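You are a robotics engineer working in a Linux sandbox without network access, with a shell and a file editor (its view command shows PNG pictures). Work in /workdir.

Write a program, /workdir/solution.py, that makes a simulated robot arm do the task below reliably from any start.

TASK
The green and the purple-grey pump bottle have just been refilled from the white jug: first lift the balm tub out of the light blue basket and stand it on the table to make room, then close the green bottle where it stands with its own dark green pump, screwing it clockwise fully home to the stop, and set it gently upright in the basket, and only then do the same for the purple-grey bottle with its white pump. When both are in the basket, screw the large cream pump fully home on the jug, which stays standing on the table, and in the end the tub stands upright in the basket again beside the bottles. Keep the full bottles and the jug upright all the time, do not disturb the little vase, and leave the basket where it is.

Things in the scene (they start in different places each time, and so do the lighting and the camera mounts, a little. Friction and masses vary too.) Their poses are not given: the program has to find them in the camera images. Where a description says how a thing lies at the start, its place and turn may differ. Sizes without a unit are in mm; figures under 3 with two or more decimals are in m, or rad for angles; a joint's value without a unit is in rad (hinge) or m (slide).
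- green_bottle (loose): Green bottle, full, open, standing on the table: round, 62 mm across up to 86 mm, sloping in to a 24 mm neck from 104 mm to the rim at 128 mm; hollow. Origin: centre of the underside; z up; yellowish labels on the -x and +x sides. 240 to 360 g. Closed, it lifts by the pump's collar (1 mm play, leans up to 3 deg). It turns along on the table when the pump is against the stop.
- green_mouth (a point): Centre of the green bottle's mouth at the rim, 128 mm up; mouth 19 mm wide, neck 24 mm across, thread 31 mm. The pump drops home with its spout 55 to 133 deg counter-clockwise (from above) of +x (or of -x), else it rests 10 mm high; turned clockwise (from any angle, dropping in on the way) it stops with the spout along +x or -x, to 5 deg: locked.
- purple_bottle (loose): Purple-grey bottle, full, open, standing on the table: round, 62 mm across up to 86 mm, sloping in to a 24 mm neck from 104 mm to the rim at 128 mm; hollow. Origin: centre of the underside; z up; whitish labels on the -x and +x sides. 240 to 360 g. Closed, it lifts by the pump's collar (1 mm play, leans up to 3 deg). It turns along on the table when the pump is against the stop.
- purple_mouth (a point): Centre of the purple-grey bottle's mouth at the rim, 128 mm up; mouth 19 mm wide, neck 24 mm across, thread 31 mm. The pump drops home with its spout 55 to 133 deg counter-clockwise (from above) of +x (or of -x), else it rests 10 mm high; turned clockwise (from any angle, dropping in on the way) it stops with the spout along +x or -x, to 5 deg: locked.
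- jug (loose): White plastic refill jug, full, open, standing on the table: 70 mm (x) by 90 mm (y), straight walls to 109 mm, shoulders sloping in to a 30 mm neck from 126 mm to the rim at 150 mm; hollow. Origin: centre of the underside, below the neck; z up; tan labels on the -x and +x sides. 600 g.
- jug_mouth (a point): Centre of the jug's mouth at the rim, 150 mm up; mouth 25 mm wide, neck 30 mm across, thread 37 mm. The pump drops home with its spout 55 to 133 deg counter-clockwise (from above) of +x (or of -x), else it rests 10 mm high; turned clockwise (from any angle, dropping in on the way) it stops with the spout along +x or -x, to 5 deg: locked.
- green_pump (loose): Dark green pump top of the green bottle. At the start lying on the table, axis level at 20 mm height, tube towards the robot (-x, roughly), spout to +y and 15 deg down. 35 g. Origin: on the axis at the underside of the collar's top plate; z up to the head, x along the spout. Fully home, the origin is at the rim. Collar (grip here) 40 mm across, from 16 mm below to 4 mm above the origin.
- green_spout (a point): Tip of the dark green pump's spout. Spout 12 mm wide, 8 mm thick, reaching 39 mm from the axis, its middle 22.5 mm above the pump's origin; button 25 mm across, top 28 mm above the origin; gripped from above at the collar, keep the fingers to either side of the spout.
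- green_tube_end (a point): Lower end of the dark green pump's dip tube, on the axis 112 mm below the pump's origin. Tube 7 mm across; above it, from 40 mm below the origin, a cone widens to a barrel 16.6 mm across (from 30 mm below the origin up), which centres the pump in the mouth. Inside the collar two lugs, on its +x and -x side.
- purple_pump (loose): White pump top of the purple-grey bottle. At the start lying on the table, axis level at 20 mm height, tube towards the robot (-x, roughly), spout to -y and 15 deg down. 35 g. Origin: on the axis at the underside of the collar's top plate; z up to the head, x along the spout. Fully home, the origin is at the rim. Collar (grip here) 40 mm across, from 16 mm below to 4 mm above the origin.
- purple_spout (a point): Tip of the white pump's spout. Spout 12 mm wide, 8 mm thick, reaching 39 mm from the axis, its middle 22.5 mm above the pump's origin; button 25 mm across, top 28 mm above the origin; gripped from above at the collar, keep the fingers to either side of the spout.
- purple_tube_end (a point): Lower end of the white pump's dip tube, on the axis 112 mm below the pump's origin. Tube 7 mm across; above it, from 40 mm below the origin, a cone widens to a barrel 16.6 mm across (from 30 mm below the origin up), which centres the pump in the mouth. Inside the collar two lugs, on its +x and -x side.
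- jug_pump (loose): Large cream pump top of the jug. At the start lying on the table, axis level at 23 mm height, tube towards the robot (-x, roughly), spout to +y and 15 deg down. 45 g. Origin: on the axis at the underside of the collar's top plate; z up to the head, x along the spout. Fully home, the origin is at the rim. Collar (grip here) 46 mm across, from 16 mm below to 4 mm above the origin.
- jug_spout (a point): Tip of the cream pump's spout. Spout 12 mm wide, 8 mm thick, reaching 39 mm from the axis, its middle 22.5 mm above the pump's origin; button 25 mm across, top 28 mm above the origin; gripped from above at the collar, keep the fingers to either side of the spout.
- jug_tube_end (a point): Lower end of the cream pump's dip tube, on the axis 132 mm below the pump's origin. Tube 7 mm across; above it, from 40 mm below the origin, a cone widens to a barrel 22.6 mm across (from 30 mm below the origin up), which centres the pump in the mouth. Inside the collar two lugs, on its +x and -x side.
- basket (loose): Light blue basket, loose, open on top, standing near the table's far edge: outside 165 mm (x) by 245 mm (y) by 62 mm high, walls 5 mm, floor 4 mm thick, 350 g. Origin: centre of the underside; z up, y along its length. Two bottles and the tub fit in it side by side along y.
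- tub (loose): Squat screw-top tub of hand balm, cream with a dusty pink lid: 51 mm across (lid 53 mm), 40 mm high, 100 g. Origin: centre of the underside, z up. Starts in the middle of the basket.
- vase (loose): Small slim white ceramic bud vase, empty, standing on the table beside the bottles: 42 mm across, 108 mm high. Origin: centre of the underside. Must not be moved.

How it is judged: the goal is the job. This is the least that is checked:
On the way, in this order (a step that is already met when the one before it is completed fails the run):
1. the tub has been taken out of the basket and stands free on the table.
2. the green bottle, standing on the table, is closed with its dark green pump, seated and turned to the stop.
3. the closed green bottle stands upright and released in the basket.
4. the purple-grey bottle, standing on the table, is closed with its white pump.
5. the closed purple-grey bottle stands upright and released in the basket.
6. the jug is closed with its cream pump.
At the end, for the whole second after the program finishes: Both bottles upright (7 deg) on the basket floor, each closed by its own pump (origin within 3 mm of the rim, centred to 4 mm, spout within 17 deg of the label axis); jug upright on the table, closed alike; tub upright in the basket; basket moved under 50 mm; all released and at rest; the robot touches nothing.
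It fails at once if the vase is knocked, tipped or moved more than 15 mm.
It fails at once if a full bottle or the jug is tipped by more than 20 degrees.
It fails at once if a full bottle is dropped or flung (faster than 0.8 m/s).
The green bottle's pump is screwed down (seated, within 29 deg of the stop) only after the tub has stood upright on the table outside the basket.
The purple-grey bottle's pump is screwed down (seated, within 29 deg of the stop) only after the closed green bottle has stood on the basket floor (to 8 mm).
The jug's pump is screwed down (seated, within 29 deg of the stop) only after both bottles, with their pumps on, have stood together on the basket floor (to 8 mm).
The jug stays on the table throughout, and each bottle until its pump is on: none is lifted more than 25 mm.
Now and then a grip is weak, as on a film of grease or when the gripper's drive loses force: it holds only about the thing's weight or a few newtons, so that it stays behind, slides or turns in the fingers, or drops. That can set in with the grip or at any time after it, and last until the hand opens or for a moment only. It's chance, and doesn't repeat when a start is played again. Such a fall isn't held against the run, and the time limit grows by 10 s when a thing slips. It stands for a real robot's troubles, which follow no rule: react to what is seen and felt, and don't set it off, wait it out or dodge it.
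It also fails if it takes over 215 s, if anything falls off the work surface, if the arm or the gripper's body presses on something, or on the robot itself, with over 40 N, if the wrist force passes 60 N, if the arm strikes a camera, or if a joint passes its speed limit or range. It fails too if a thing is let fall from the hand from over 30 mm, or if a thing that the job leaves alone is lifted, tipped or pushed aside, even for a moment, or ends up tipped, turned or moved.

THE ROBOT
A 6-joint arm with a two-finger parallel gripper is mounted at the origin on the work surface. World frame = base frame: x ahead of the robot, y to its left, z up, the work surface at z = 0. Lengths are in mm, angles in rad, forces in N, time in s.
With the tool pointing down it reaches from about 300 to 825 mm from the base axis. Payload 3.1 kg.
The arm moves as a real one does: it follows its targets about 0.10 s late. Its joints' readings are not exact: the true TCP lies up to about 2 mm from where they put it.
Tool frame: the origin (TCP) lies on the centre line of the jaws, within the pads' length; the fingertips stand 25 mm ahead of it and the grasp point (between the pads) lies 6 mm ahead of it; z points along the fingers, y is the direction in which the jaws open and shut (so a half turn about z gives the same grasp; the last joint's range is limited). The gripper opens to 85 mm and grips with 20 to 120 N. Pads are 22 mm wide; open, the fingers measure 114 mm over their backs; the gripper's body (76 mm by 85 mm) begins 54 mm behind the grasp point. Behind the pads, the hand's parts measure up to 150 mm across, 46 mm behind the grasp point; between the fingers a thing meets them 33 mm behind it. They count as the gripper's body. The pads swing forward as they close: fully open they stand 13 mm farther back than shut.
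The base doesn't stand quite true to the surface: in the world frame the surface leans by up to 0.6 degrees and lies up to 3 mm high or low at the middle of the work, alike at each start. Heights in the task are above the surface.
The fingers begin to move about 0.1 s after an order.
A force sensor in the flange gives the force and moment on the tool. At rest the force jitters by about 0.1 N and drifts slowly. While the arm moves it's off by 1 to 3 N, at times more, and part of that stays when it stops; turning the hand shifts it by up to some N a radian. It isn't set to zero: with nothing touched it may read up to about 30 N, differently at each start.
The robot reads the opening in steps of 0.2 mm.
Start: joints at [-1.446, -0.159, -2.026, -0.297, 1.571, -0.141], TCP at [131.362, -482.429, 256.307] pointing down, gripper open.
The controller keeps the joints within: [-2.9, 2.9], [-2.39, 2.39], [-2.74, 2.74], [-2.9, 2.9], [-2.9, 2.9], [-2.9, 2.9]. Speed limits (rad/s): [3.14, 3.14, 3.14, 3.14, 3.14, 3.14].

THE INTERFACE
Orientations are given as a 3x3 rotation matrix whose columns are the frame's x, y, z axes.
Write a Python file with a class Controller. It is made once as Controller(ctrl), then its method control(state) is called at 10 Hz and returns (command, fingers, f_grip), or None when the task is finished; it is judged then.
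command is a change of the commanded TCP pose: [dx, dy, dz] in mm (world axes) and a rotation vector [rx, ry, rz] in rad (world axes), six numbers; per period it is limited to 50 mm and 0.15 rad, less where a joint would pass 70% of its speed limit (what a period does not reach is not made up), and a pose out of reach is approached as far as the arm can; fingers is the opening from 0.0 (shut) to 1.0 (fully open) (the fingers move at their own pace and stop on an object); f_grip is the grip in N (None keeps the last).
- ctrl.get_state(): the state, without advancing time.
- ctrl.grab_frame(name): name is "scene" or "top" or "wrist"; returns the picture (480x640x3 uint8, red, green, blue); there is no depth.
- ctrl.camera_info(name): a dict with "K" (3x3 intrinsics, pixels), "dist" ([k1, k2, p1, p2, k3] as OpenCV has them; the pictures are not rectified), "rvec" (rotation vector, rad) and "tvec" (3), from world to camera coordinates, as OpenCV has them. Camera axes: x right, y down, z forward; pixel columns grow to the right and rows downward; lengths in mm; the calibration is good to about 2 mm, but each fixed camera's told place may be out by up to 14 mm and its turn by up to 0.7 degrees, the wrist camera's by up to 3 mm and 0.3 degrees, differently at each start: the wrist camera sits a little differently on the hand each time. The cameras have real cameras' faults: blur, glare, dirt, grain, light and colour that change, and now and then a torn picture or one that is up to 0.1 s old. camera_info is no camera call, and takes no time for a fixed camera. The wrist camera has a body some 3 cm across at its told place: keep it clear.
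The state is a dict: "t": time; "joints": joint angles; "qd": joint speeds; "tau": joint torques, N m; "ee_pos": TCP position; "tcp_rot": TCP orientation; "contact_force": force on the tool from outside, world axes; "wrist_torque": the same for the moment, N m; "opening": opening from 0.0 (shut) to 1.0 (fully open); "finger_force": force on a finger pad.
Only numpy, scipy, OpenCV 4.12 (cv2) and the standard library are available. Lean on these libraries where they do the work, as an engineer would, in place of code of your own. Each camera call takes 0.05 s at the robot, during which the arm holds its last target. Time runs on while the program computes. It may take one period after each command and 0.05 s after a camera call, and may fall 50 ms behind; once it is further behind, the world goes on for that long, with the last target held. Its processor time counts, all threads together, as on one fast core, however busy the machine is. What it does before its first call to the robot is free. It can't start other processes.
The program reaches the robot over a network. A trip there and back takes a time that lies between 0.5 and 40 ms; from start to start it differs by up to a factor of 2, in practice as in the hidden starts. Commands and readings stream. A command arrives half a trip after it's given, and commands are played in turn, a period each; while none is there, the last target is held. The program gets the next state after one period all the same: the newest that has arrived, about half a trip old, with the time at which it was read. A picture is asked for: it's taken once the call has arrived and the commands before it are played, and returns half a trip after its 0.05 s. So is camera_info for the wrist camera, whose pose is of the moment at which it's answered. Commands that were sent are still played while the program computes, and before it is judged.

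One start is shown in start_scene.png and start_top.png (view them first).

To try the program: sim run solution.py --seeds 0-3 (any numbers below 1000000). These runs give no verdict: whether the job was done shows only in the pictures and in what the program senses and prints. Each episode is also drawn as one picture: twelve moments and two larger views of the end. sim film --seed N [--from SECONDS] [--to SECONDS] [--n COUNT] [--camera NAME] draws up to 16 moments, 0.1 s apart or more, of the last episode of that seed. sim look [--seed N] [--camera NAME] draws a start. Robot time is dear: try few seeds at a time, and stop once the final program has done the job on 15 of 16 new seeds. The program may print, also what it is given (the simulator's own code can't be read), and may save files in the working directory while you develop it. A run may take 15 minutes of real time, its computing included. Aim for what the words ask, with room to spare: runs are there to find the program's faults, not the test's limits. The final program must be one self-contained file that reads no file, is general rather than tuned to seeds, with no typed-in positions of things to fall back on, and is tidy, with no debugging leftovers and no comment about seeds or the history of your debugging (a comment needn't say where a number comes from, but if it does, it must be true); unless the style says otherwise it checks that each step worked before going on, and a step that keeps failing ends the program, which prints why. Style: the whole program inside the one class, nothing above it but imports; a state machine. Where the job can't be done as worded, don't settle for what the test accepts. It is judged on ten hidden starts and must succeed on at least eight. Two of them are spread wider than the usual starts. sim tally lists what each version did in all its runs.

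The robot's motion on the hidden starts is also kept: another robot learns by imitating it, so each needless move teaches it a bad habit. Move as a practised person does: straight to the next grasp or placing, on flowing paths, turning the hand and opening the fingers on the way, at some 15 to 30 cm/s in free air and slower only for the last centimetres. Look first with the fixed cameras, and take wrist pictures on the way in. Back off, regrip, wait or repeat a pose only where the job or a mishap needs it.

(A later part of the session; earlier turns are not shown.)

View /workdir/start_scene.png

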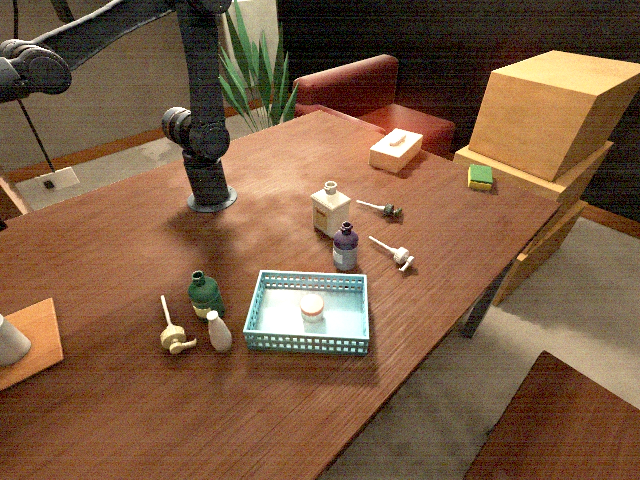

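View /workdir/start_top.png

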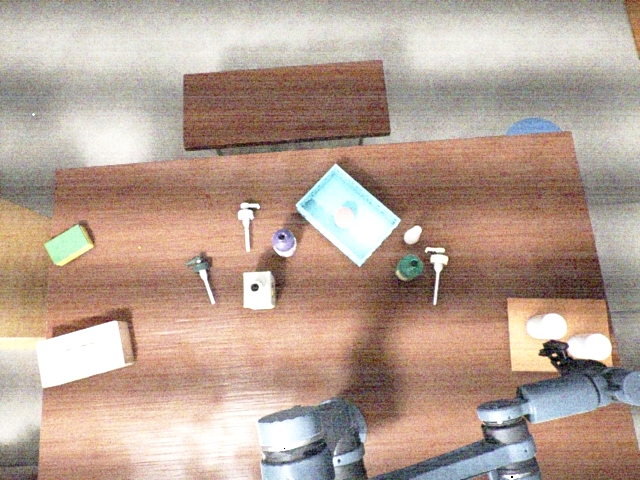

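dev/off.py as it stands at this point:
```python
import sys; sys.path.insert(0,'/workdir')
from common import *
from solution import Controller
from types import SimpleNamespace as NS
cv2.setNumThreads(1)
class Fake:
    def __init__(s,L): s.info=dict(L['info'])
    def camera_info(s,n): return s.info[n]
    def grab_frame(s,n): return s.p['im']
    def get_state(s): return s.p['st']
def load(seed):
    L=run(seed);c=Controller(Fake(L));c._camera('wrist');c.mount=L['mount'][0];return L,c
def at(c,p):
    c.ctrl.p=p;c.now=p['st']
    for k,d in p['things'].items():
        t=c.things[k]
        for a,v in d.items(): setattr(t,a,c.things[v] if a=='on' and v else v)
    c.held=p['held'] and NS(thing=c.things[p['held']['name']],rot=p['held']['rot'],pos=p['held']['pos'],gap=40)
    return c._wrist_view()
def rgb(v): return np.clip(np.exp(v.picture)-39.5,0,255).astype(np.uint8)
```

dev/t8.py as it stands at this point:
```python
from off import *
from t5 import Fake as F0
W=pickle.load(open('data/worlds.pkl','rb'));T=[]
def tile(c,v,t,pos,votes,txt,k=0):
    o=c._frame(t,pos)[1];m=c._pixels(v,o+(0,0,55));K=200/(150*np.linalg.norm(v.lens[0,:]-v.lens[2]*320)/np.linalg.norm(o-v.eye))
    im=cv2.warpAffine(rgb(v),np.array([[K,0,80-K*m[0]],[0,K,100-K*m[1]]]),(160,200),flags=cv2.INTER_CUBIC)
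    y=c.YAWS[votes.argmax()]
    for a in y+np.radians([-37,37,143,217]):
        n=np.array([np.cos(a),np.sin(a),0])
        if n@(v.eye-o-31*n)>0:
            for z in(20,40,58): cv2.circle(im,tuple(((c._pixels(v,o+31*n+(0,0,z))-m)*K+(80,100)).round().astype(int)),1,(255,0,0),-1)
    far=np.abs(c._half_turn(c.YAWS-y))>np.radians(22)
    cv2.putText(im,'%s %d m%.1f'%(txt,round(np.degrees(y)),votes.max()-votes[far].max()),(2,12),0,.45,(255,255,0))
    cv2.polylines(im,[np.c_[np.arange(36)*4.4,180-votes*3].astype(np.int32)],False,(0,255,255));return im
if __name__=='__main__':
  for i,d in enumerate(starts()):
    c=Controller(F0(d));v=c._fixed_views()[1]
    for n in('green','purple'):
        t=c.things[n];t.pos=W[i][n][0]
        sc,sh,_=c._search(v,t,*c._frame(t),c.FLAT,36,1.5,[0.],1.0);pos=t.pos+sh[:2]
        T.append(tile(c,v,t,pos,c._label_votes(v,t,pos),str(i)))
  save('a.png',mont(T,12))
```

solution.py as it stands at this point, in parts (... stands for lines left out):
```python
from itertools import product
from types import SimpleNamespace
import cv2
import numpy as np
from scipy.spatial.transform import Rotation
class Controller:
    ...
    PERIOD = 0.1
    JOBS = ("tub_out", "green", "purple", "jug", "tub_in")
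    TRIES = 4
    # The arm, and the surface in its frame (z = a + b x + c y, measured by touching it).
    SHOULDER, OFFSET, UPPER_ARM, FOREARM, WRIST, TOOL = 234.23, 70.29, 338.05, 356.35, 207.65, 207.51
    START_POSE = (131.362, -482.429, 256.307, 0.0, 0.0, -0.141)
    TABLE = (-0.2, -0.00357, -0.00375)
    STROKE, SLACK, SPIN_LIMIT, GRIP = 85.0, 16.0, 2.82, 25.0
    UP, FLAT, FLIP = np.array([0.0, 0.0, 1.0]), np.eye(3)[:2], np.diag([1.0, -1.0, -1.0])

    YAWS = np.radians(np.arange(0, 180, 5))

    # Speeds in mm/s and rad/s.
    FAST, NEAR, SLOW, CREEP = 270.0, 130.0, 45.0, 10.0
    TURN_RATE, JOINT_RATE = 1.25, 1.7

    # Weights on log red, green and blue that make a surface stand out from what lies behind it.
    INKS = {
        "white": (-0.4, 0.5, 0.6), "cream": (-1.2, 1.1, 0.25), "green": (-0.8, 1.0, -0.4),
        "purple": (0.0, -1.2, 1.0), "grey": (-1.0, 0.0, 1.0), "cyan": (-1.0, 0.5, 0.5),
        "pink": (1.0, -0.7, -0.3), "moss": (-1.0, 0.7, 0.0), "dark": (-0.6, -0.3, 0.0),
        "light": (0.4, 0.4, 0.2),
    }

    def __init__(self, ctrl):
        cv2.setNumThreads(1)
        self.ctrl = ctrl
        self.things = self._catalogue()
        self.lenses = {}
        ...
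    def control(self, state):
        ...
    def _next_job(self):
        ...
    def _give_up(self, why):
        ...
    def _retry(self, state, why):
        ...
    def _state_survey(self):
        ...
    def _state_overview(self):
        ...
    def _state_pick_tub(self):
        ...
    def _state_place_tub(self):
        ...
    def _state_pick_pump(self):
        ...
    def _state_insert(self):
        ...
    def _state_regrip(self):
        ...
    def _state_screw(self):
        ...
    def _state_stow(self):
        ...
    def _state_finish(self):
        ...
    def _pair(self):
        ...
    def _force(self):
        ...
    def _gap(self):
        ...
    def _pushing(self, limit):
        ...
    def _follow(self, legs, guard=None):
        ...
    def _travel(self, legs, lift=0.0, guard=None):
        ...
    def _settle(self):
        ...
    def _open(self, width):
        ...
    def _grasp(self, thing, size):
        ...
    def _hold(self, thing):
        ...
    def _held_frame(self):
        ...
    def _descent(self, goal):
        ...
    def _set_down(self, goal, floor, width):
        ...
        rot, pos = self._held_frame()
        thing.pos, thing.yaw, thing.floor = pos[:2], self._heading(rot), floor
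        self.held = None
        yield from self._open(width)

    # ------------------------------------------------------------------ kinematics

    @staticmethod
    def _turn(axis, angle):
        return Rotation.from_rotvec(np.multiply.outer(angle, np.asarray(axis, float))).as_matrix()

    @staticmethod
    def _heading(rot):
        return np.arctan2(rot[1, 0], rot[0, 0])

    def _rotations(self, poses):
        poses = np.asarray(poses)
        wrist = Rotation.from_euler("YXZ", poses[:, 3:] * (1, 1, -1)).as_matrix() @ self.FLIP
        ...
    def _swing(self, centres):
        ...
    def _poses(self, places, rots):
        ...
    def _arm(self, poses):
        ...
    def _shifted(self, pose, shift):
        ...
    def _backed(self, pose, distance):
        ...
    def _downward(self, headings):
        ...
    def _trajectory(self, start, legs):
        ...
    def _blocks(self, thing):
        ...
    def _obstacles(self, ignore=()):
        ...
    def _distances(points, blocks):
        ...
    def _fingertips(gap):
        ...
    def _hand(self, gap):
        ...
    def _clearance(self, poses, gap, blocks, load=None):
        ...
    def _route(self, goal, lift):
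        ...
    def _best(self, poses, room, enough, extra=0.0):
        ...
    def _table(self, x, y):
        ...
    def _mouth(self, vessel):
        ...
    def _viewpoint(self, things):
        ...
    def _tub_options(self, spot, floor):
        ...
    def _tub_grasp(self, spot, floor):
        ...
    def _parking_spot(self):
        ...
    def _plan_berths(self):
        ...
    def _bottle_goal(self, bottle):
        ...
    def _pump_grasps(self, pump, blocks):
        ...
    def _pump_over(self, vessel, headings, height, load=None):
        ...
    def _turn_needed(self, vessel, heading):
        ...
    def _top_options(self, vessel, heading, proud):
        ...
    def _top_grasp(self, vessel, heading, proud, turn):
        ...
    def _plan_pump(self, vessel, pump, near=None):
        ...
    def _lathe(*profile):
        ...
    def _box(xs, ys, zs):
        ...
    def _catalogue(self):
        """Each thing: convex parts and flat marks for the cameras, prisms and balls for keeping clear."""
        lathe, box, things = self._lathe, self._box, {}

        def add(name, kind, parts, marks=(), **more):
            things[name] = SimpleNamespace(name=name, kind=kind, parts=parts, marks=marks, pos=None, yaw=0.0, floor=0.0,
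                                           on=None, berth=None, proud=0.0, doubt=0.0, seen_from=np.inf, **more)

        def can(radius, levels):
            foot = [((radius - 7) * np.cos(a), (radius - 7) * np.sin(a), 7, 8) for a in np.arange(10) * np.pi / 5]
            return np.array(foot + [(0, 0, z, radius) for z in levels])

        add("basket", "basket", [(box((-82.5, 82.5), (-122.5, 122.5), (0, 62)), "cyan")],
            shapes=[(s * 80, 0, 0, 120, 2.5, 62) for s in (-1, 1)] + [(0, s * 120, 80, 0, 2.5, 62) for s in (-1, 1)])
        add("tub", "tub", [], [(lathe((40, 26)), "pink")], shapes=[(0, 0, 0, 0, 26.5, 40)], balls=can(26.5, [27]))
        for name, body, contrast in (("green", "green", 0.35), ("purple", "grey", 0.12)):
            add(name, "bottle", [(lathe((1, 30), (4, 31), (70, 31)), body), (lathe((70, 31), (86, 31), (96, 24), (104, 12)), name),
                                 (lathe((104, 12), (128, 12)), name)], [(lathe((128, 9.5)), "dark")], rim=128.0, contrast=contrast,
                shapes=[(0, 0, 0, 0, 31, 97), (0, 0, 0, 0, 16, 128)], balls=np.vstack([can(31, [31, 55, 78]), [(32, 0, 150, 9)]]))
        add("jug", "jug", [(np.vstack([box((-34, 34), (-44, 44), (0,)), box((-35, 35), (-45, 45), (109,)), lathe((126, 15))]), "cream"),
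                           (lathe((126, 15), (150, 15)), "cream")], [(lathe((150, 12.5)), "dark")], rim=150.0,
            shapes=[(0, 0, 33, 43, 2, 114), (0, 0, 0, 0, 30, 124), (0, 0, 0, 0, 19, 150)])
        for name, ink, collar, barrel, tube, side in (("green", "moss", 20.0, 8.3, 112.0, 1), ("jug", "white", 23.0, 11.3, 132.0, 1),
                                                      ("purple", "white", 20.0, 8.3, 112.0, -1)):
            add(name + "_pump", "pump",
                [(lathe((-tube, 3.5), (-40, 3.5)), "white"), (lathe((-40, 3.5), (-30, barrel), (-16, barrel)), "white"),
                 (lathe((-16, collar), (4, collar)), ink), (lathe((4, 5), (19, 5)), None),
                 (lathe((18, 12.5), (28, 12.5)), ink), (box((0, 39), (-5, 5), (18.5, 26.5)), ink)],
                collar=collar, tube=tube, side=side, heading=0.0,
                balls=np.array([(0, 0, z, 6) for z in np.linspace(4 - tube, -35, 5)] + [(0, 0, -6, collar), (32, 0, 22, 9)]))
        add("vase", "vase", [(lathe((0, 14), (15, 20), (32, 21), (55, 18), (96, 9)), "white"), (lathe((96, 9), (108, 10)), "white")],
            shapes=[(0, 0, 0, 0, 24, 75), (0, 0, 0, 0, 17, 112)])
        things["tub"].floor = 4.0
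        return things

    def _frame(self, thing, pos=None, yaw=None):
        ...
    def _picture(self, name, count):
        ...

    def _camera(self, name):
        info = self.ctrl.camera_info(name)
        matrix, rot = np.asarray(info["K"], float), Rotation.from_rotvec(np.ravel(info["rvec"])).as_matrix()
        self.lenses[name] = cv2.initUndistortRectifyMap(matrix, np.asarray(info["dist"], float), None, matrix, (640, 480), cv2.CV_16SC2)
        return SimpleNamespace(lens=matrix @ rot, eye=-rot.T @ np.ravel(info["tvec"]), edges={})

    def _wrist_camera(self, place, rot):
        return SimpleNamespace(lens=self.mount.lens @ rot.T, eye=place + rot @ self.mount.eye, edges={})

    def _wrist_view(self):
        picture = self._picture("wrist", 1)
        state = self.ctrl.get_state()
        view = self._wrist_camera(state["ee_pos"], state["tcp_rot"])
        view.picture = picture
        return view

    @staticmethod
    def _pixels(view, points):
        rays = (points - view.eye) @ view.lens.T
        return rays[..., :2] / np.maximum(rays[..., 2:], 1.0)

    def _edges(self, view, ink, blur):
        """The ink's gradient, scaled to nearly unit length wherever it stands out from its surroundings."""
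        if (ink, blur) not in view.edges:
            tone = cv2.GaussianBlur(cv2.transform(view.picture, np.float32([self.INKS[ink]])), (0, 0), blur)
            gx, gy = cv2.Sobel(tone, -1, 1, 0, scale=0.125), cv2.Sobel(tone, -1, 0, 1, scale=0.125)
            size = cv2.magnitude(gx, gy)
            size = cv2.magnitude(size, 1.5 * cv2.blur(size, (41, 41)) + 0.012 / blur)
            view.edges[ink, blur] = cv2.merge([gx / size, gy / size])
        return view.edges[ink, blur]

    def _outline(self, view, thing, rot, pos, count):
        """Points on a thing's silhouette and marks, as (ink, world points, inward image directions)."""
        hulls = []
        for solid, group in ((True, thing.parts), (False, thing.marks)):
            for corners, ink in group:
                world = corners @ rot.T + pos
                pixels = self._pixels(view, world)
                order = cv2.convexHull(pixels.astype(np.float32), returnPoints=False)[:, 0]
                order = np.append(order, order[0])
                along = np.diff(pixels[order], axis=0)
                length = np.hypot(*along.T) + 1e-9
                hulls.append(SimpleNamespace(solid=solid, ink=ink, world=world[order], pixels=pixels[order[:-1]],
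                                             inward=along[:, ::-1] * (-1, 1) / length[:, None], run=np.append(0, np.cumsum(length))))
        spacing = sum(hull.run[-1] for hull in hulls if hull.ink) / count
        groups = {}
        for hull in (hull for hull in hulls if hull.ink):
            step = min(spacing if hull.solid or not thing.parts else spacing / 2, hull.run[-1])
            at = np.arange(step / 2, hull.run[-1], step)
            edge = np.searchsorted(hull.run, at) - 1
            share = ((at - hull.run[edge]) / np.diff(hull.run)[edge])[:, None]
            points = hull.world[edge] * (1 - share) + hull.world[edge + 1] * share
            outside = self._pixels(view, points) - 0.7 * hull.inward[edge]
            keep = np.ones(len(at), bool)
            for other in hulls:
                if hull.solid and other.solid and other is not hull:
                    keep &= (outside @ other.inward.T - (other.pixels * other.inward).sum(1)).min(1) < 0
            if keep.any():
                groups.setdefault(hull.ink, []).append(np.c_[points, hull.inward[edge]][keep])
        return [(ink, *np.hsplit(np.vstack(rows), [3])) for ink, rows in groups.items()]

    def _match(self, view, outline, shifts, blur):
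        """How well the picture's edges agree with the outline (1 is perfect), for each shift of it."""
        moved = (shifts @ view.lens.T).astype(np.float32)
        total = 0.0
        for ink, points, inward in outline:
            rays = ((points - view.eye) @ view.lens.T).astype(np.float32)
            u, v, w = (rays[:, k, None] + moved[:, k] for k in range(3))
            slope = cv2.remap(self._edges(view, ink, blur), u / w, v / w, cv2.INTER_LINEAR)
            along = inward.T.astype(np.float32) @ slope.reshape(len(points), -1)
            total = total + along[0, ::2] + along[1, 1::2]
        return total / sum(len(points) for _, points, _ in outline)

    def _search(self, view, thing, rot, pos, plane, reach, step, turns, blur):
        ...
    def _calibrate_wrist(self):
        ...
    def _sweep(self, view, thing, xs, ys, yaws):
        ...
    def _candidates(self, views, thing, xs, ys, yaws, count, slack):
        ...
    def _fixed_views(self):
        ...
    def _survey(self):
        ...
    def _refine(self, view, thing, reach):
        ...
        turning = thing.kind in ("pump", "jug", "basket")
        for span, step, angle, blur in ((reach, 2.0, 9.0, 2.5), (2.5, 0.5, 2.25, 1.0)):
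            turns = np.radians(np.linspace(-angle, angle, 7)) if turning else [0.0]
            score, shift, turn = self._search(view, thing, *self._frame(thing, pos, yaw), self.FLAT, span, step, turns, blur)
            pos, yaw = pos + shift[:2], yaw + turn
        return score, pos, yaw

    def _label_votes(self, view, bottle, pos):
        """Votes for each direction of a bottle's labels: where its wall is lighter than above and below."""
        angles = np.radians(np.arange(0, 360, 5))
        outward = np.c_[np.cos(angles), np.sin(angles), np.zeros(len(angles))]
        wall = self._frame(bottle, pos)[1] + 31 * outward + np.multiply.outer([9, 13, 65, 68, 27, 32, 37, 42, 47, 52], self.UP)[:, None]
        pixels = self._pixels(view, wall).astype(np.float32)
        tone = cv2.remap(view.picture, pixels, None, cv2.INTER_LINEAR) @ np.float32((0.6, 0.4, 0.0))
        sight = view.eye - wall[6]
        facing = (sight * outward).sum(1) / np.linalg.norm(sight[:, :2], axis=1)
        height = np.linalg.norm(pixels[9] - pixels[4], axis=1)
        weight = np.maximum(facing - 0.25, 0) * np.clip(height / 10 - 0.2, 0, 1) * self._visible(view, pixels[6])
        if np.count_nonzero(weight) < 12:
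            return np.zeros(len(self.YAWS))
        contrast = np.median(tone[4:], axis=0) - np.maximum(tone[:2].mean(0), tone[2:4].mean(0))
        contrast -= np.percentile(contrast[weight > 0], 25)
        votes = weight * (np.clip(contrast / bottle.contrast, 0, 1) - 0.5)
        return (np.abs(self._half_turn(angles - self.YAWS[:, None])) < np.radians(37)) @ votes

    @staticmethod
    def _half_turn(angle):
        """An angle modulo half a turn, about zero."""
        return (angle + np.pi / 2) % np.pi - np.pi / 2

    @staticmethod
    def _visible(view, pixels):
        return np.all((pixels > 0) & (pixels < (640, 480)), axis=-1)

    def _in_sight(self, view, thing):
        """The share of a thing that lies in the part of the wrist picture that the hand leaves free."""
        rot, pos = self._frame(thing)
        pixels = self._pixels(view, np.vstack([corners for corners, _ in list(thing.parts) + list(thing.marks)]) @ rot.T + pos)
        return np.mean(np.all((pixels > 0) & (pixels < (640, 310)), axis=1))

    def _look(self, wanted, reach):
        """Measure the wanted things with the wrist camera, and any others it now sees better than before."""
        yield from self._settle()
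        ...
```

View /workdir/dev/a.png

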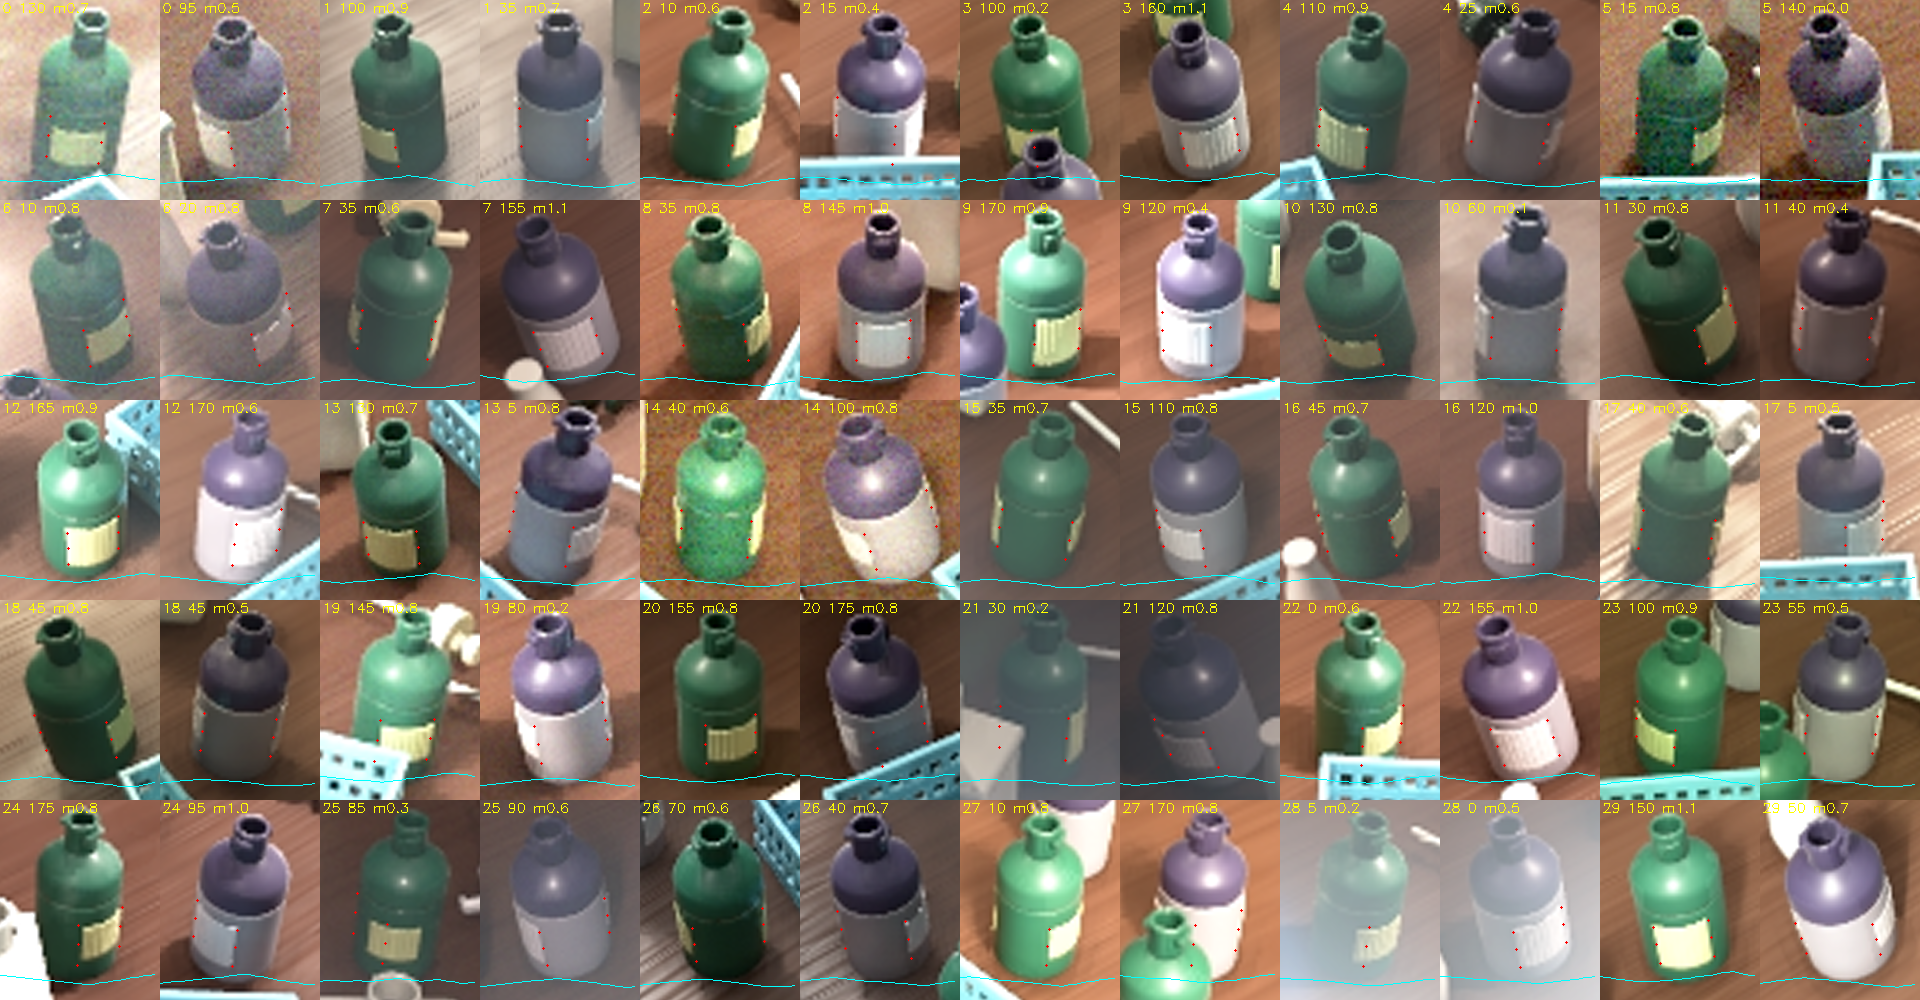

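```bash
cd /workdir; python3 - <<'E'
s=open('solution.py').read()
def sub(a,b,new):
    global s
    i=s.index(a); j=s.index(b,i); s=s[:i]+new+s[j:]
def rep(a,b):
    global s
    assert a in s,a
    s=s.replace(a,b)
sub('    def _wrist_camera','    @staticmethod\n    def _pixels','''    def _wrist_camera(self, place, rot):
        return SimpleNamespace(lens=self.mount.lens @ rot.T, eye=place + rot @ self.mount.eye, edges={}, hidden=self.NOTHING)

    def _wrist_view(self):
        """A wrist picture with its camera, and the hand marked as hiding part of it."""
        picture = self._picture("wrist", 1)
        state = self.ctrl.get_state()
        view = self._wrist_camera(state["ee_pos"], state["tcp_rot"])
        view.picture = picture
        half = state["opening"] * self.STROKE / 2
        tip = self._fingertips(2 * half) - 2
        hand = [self._box((-40, 10), (-45, 45), (-60, -48))]
        for s in (-1, 1):
            hand += [self._box((-12, 12), (s * (half - 1), s * (half + 12)), (tip - 38, tip)),
                     self._box((-14, 19), (s * (0.8 * half - 3), s * 76), (-60, tip - 44))]
        return self._behind(view, [corners @ state["tcp_rot"].T + state["ee_pos"] for corners in hand])

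    def _behind(self, view, solids):
        """The same view with convex solids marked as hiding what is behind them."""
        hidden = view.hidden.copy()
        for corners in solids:
            cv2.fillConvexPoly(hidden, cv2.convexHull(self._pixels(view, corners).astype(np.int32)), 1)
        return SimpleNamespace(**{**vars(view), "hidden": hidden})

    def _visible(self, view, points):
        pixels = self._pixels(view, points)
        u, v = np.moveaxis(np.clip(pixels, 0, (639, 479)).astype(int), -1, 0)
        return np.all((pixels > 1) & (pixels < (638, 478)), axis=-1) & (view.hidden[v, u] == 0)

    def _solids(self, thing):
        rot, pos = self._frame(thing)
        return [corners @ rot.T + pos for corners, _ in list(thing.parts) + list(thing.marks)]

''')
rep('''eye=-rot.T @ np.ravel(info["tvec"]), edges={})''','''eye=-rot.T @ np.ravel(info["tvec"]), edges={}, hidden=self.NOTHING)''')
rep('''    YAWS = np.radians(np.arange(0, 180, 5))
''','''    YAWS = np.radians(np.arange(0, 180, 5))
    NOTHING = np.zeros((480, 640), np.uint8)
''')
sub('    def _edges(self','    def _outline','''    def _edges(self, view, ink, blur):
        """The ink's gradient, scaled to nearly unit length wherever it stands out from its surroundings.

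        The ink "any" takes edges of every colour and either sign, with their directions doubled.
        """
        if (ink, blur) not in view.edges:
            weights = np.float32(self.INKS[ink]).reshape(-1, 3)
            tone = cv2.GaussianBlur(cv2.transform(view.picture, weights), (0, 0), blur)
            gx, gy = cv2.Sobel(tone, -1, 1, 0, scale=0.125), cv2.Sobel(tone, -1, 0, 1, scale=0.125)
            if ink == "any":
                xx, yy, xy = (cv2.transform(a * b, np.ones((1, 3))) for a, b in ((gx, gx), (gy, gy), (gx, gy)))
                gx, gy, size = xx - yy, 2 * xy, cv2.sqrt(xx + yy)
            else:
                size = cv2.magnitude(gx, gy)
            size = cv2.magnitude(size, 1.5 * cv2.blur(size, (41, 41)) + 0.012 / blur) ** (2 if ink == "any" else 1)
            view.edges[ink, blur] = cv2.merge([gx / size, gy / size])
        return view.edges[ink, blur]

''')
rep('''        "light": (0.4, 0.4, 0.2),
''','''        "any": ((0.33, 0.33, 0.33), (1.2, -1.2, 0.0), (0.0, -1.2, 1.2)),
''')
rep('''            keep = np.ones(len(at), bool)
''','''            keep = self._visible(view, points)
''')
rep('''            if keep.any():
                groups.setdefault(hull.ink, []).append(np.c_[points, hull.inward[edge]][keep])
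''','''            x, y = hull.inward[edge].T
            if keep.any():
                directions = np.c_[x * x - y * y, 2 * x * y] if hull.ink == "any" else np.c_[x, y]
                groups.setdefault(hull.ink, []).append(np.c_[points, directions][keep])
''')
rep('''        total = 0.0
''','''        total = np.zeros(len(shifts))
''')
rep('return total / sum(len(points) for _, points, _ in outline)','return total / max(sum(len(points) for _, points, _ in outline), 24)')
sub('    def _label_votes','    @staticmethod\n    def _half_turn','''    def _label_votes(self, view, bottle, pos):
        """Votes for each direction of a bottle's labels: where its wall is lighter than above and below."""
        angles = np.radians(np.arange(0, 360, 5))
        outward = np.c_[np.cos(angles), np.sin(angles), np.zeros(len(angles))]
        wall = self._frame(bottle, pos)[1] + 31 * outward + np.multiply.outer([9, 13, 65, 68, 27, 32, 37, 42, 47, 52], self.UP)[:, None]
        pixels = self._pixels(view, wall).astype(np.float32)
        tone = cv2.remap(view.picture, pixels, None, cv2.INTER_LINEAR) @ np.float32((0.6, 0.4, 0.0))
        sight = view.eye - wall[6]
        sight /= np.linalg.norm(sight[:, :2], axis=1, keepdims=True)
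        rays = wall[[0, 6]] + np.arange(8, 170, 8)[:, None, None, None] * sight
        foot_free, label_free = (self._distances(rays, self._obstacles([bottle])).min(0) > 3) & self._visible(view, wall[[0, 6]])
        height = np.linalg.norm(pixels[9] - pixels[4], axis=1)
        weight = np.maximum((sight * outward).sum(1) - 0.25, 0) * np.clip(height / 10 - 0.2, 0, 1) * label_free
        if np.count_nonzero(weight) < 12:
            return np.zeros(len(self.YAWS))
        contrast = np.median(tone[4:], axis=0) - np.maximum(tone[2:4].mean(0), np.where(foot_free, tone[:2].mean(0), 0))
        low, high = np.percentile(contrast[weight > 0], (25, 85))
        votes = weight * (np.clip((contrast - low) / np.clip(high - low, *bottle.contrast), 0, 1) - 0.5)
        return (np.abs(self._half_turn(angles - self.YAWS[:, None])) < np.radians(37)) @ votes

''')
sub('    @staticmethod\n    def _visible','    def _in_sight','')
sub('    def _in_sight','    def _look','''    def _in_sight(self, view, thing):
        return self._visible(view, np.vstack(self._solids(thing))).mean()

''')
rep('(("green", "green", 0.35), ("purple", "grey", 0.12))','(("green", "green", (0.14, 0.4)), ("purple", "grey", (0.07, 0.15)))')
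open('solution.py','w').write(s)
E
cd dev; sed -i 's/    c=Controller(F0(d));v=c._fixed_views()\[1\]/    c=Controller(F0(d));v=c._fixed_views()[1]\n    for k,(p,y) in W[i].items(): c.things[k].pos,c.things[k].yaw=p,y\n    c.things["tub"].pos=c.things["basket"].pos/' t8.py; python3 t8.py; cp a.png b.png
cat > t9.py <<'E'
from off import *
from t8 import tile
T=[]
def show(c,v,t,R,p,txt,ctr=None):
    im=cv2.resize(rgb(v)[150:470,190:490],None,fx=1.28,fy=1.28,interpolation=cv2.INTER_CUBIC)
    for ink,P,nn in c._outline(v,t,R,p,130):
        for u in c._pixels(v,P): cv2.circle(im,tuple(((u-(190,150))*1.28).round().astype(int)),1,(255,0,0),-1)
    cv2.putText(im,txt,(2,14),0,.5,(255,255,0));return im
for s in (1,2,3,0):
    L,c=load(s)
    for p in L['pic']:
        if p['state'] not in('regrip','insert','screw'): continue
        v=at(c,p);ves=c.things[p['job']];pump=c.things[p['job']+'_pump']
        head=NS(**{**vars(pump),'parts':[(q,i and 'any') for q,i in pump.parts[2:]]})
        if p['state']=='regrip':
            v2=c._behind(v,c._solids(pump)[2:]);sc,pos,yaw=c._refine(v2,ves,8)
            res=[]
            for h in range(-2,14,2):
                R=c._turn(c.UP,pump.yaw);o=c._frame(ves,pos)[1]+(0,0,ves.rim+h)
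                res.append(c._search(v,head,R,o,c.FLAT,2.,.5,np.radians([-6,-3,0,3,6]),1.0)+(o,))
            b=max(res,key=lambda r:r[0])
            print(s,p['job'],'ves %.2f'%sc,(pos-ves.pos),'h',np.array([r[0] for r in res]).round(2),b[1],np.degrees(b[2]))
            T.append(show(c,v,head,c._turn(c.UP,pump.yaw+b[2]),b[3]+b[1],'%d %s'%(s,p['job'])))
        if p['state']=='insert':
            R,o=c._held_frame();tool=p['st']['tcp_rot'];pl=np.array([tool[:,2],tool[:,0]])
            whole=NS(**{**vars(pump),'parts':[(q,i and 'any') for q,i in pump.parts]})
            sc,sh,a=c._search(v,whole,R,o,pl,5,.5,np.radians(np.arange(-6,6.1,1)),1.2)
            R2=c._turn(tool[:,1],a)@R
            print(s,p['job'],'inhand %.2f'%sc,R.T@sh,np.degrees(a),'tip',(o+sh-R2[:,2]*pump.tube-c._mouth(ves)).round(1))
            T.append(show(c,v,whole,R2,o+sh,'%d %s'%(s,p['job'])))
save('a.png',mont(T,5))
E
python3 t9.py
```

View /workdir/dev/a.png

View /workdir/dev/b.png

```text
1 green inhand 0.32 [ 0.746 -2.785 -0.967] -1.0 tip [ 0.3  0.5 13.3]
1 green ves 0.62 [0. 0.] h [0.33 0.38 0.4  0.39 0.38 0.35 0.32 0.29] [ 1.5 -1.   0. ] 3.0000000000000004
1 purple inhand 0.57 [0. 0. 0.] 0.0 tip [ 0.4  1.9 15.2]
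1 purple ves 0.66 [ 0. -1.] h [0.39 0.42 0.47 0.48 0.48 0.48 0.38 0.3 ] [-1.  2.  0.] -6.000000000000001
1 jug inhand 0.59 [ 0.209 -0.781 -0.588] -1.0 tip [-1.5  3.7 15.7]
1 jug ves 0.35 [ 0.5 -0.5] h [0.19 0.27 0.29 0.34 0.36 0.36 0.35 0.29] [0. 0. 0.] -3.0000000000000004
2 green inhand 0.54 [ 0.115 -0.427 -2.794] -1.0 tip [ 0.5  1.3 12.2]
2 green ves 0.56 [0.5 0. ] h [0.19 0.2  0.24 0.3  0.34 0.32 0.29 0.26] [ 0. -2.  0.] -6.000000000000001
2 purple inhand 0.52 [ 0.212  3.027 -3.879] -1.0 tip [ 1.  -1.3 11.6]
2 purple ves 0.38 [-0.5 -2.5] h [0.59 0.57 0.52 0.47 0.41 0.37 0.32 0.26] [0. 1. 0.] 0.0
2 jug inhand 0.47 [ 0.086 -0.321 -2.095] 0.0 tip [ 0.8 -1.6 13.2]
2 jug ves 0.42 [ 0.  -0.5] h [0.11 0.16 0.24 0.29 0.35 0.37 0.36 0.35] [ 0. -1.  0.] 0.0
3 green inhand 0.43 [ 0.01  -0.037 -2.5  ] 0.0 tip [-0.4  2.  13.3]
3 green ves 0.59 [ 5.5 -3. ] h [0.25 0.27 0.31 0.32 0.27 0.23 0.17 0.15] [-2. -1. -0.] 0.0
3 purple inhand 0.47 [ 0.133  0.498 -0.992] 0.0 tip [ 0.4  0.7 13.8]
3 purple ves 0.57 [ 1.  -1.5] h [0.59 0.57 0.5  0.43 0.39 0.33 0.27 0.23] [0.  0.5 0. ] 0.0
3 jug inhand 0.56 [ 0.295 -1.102 -2.683] -2.0 tip [ 1.   3.8 12.1]
3 jug ves 0.65 [-1.  -1.5] h [0.19 0.24 0.28 0.32 0.41 0.44 0.41 0.38] [1.5 0.  0. ] -3.0000000000000004
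0 green inhand 0.44 [ 0.45  -1.679 -2.057] -4.0 tip [-2.2 -5.3 13.4]
```

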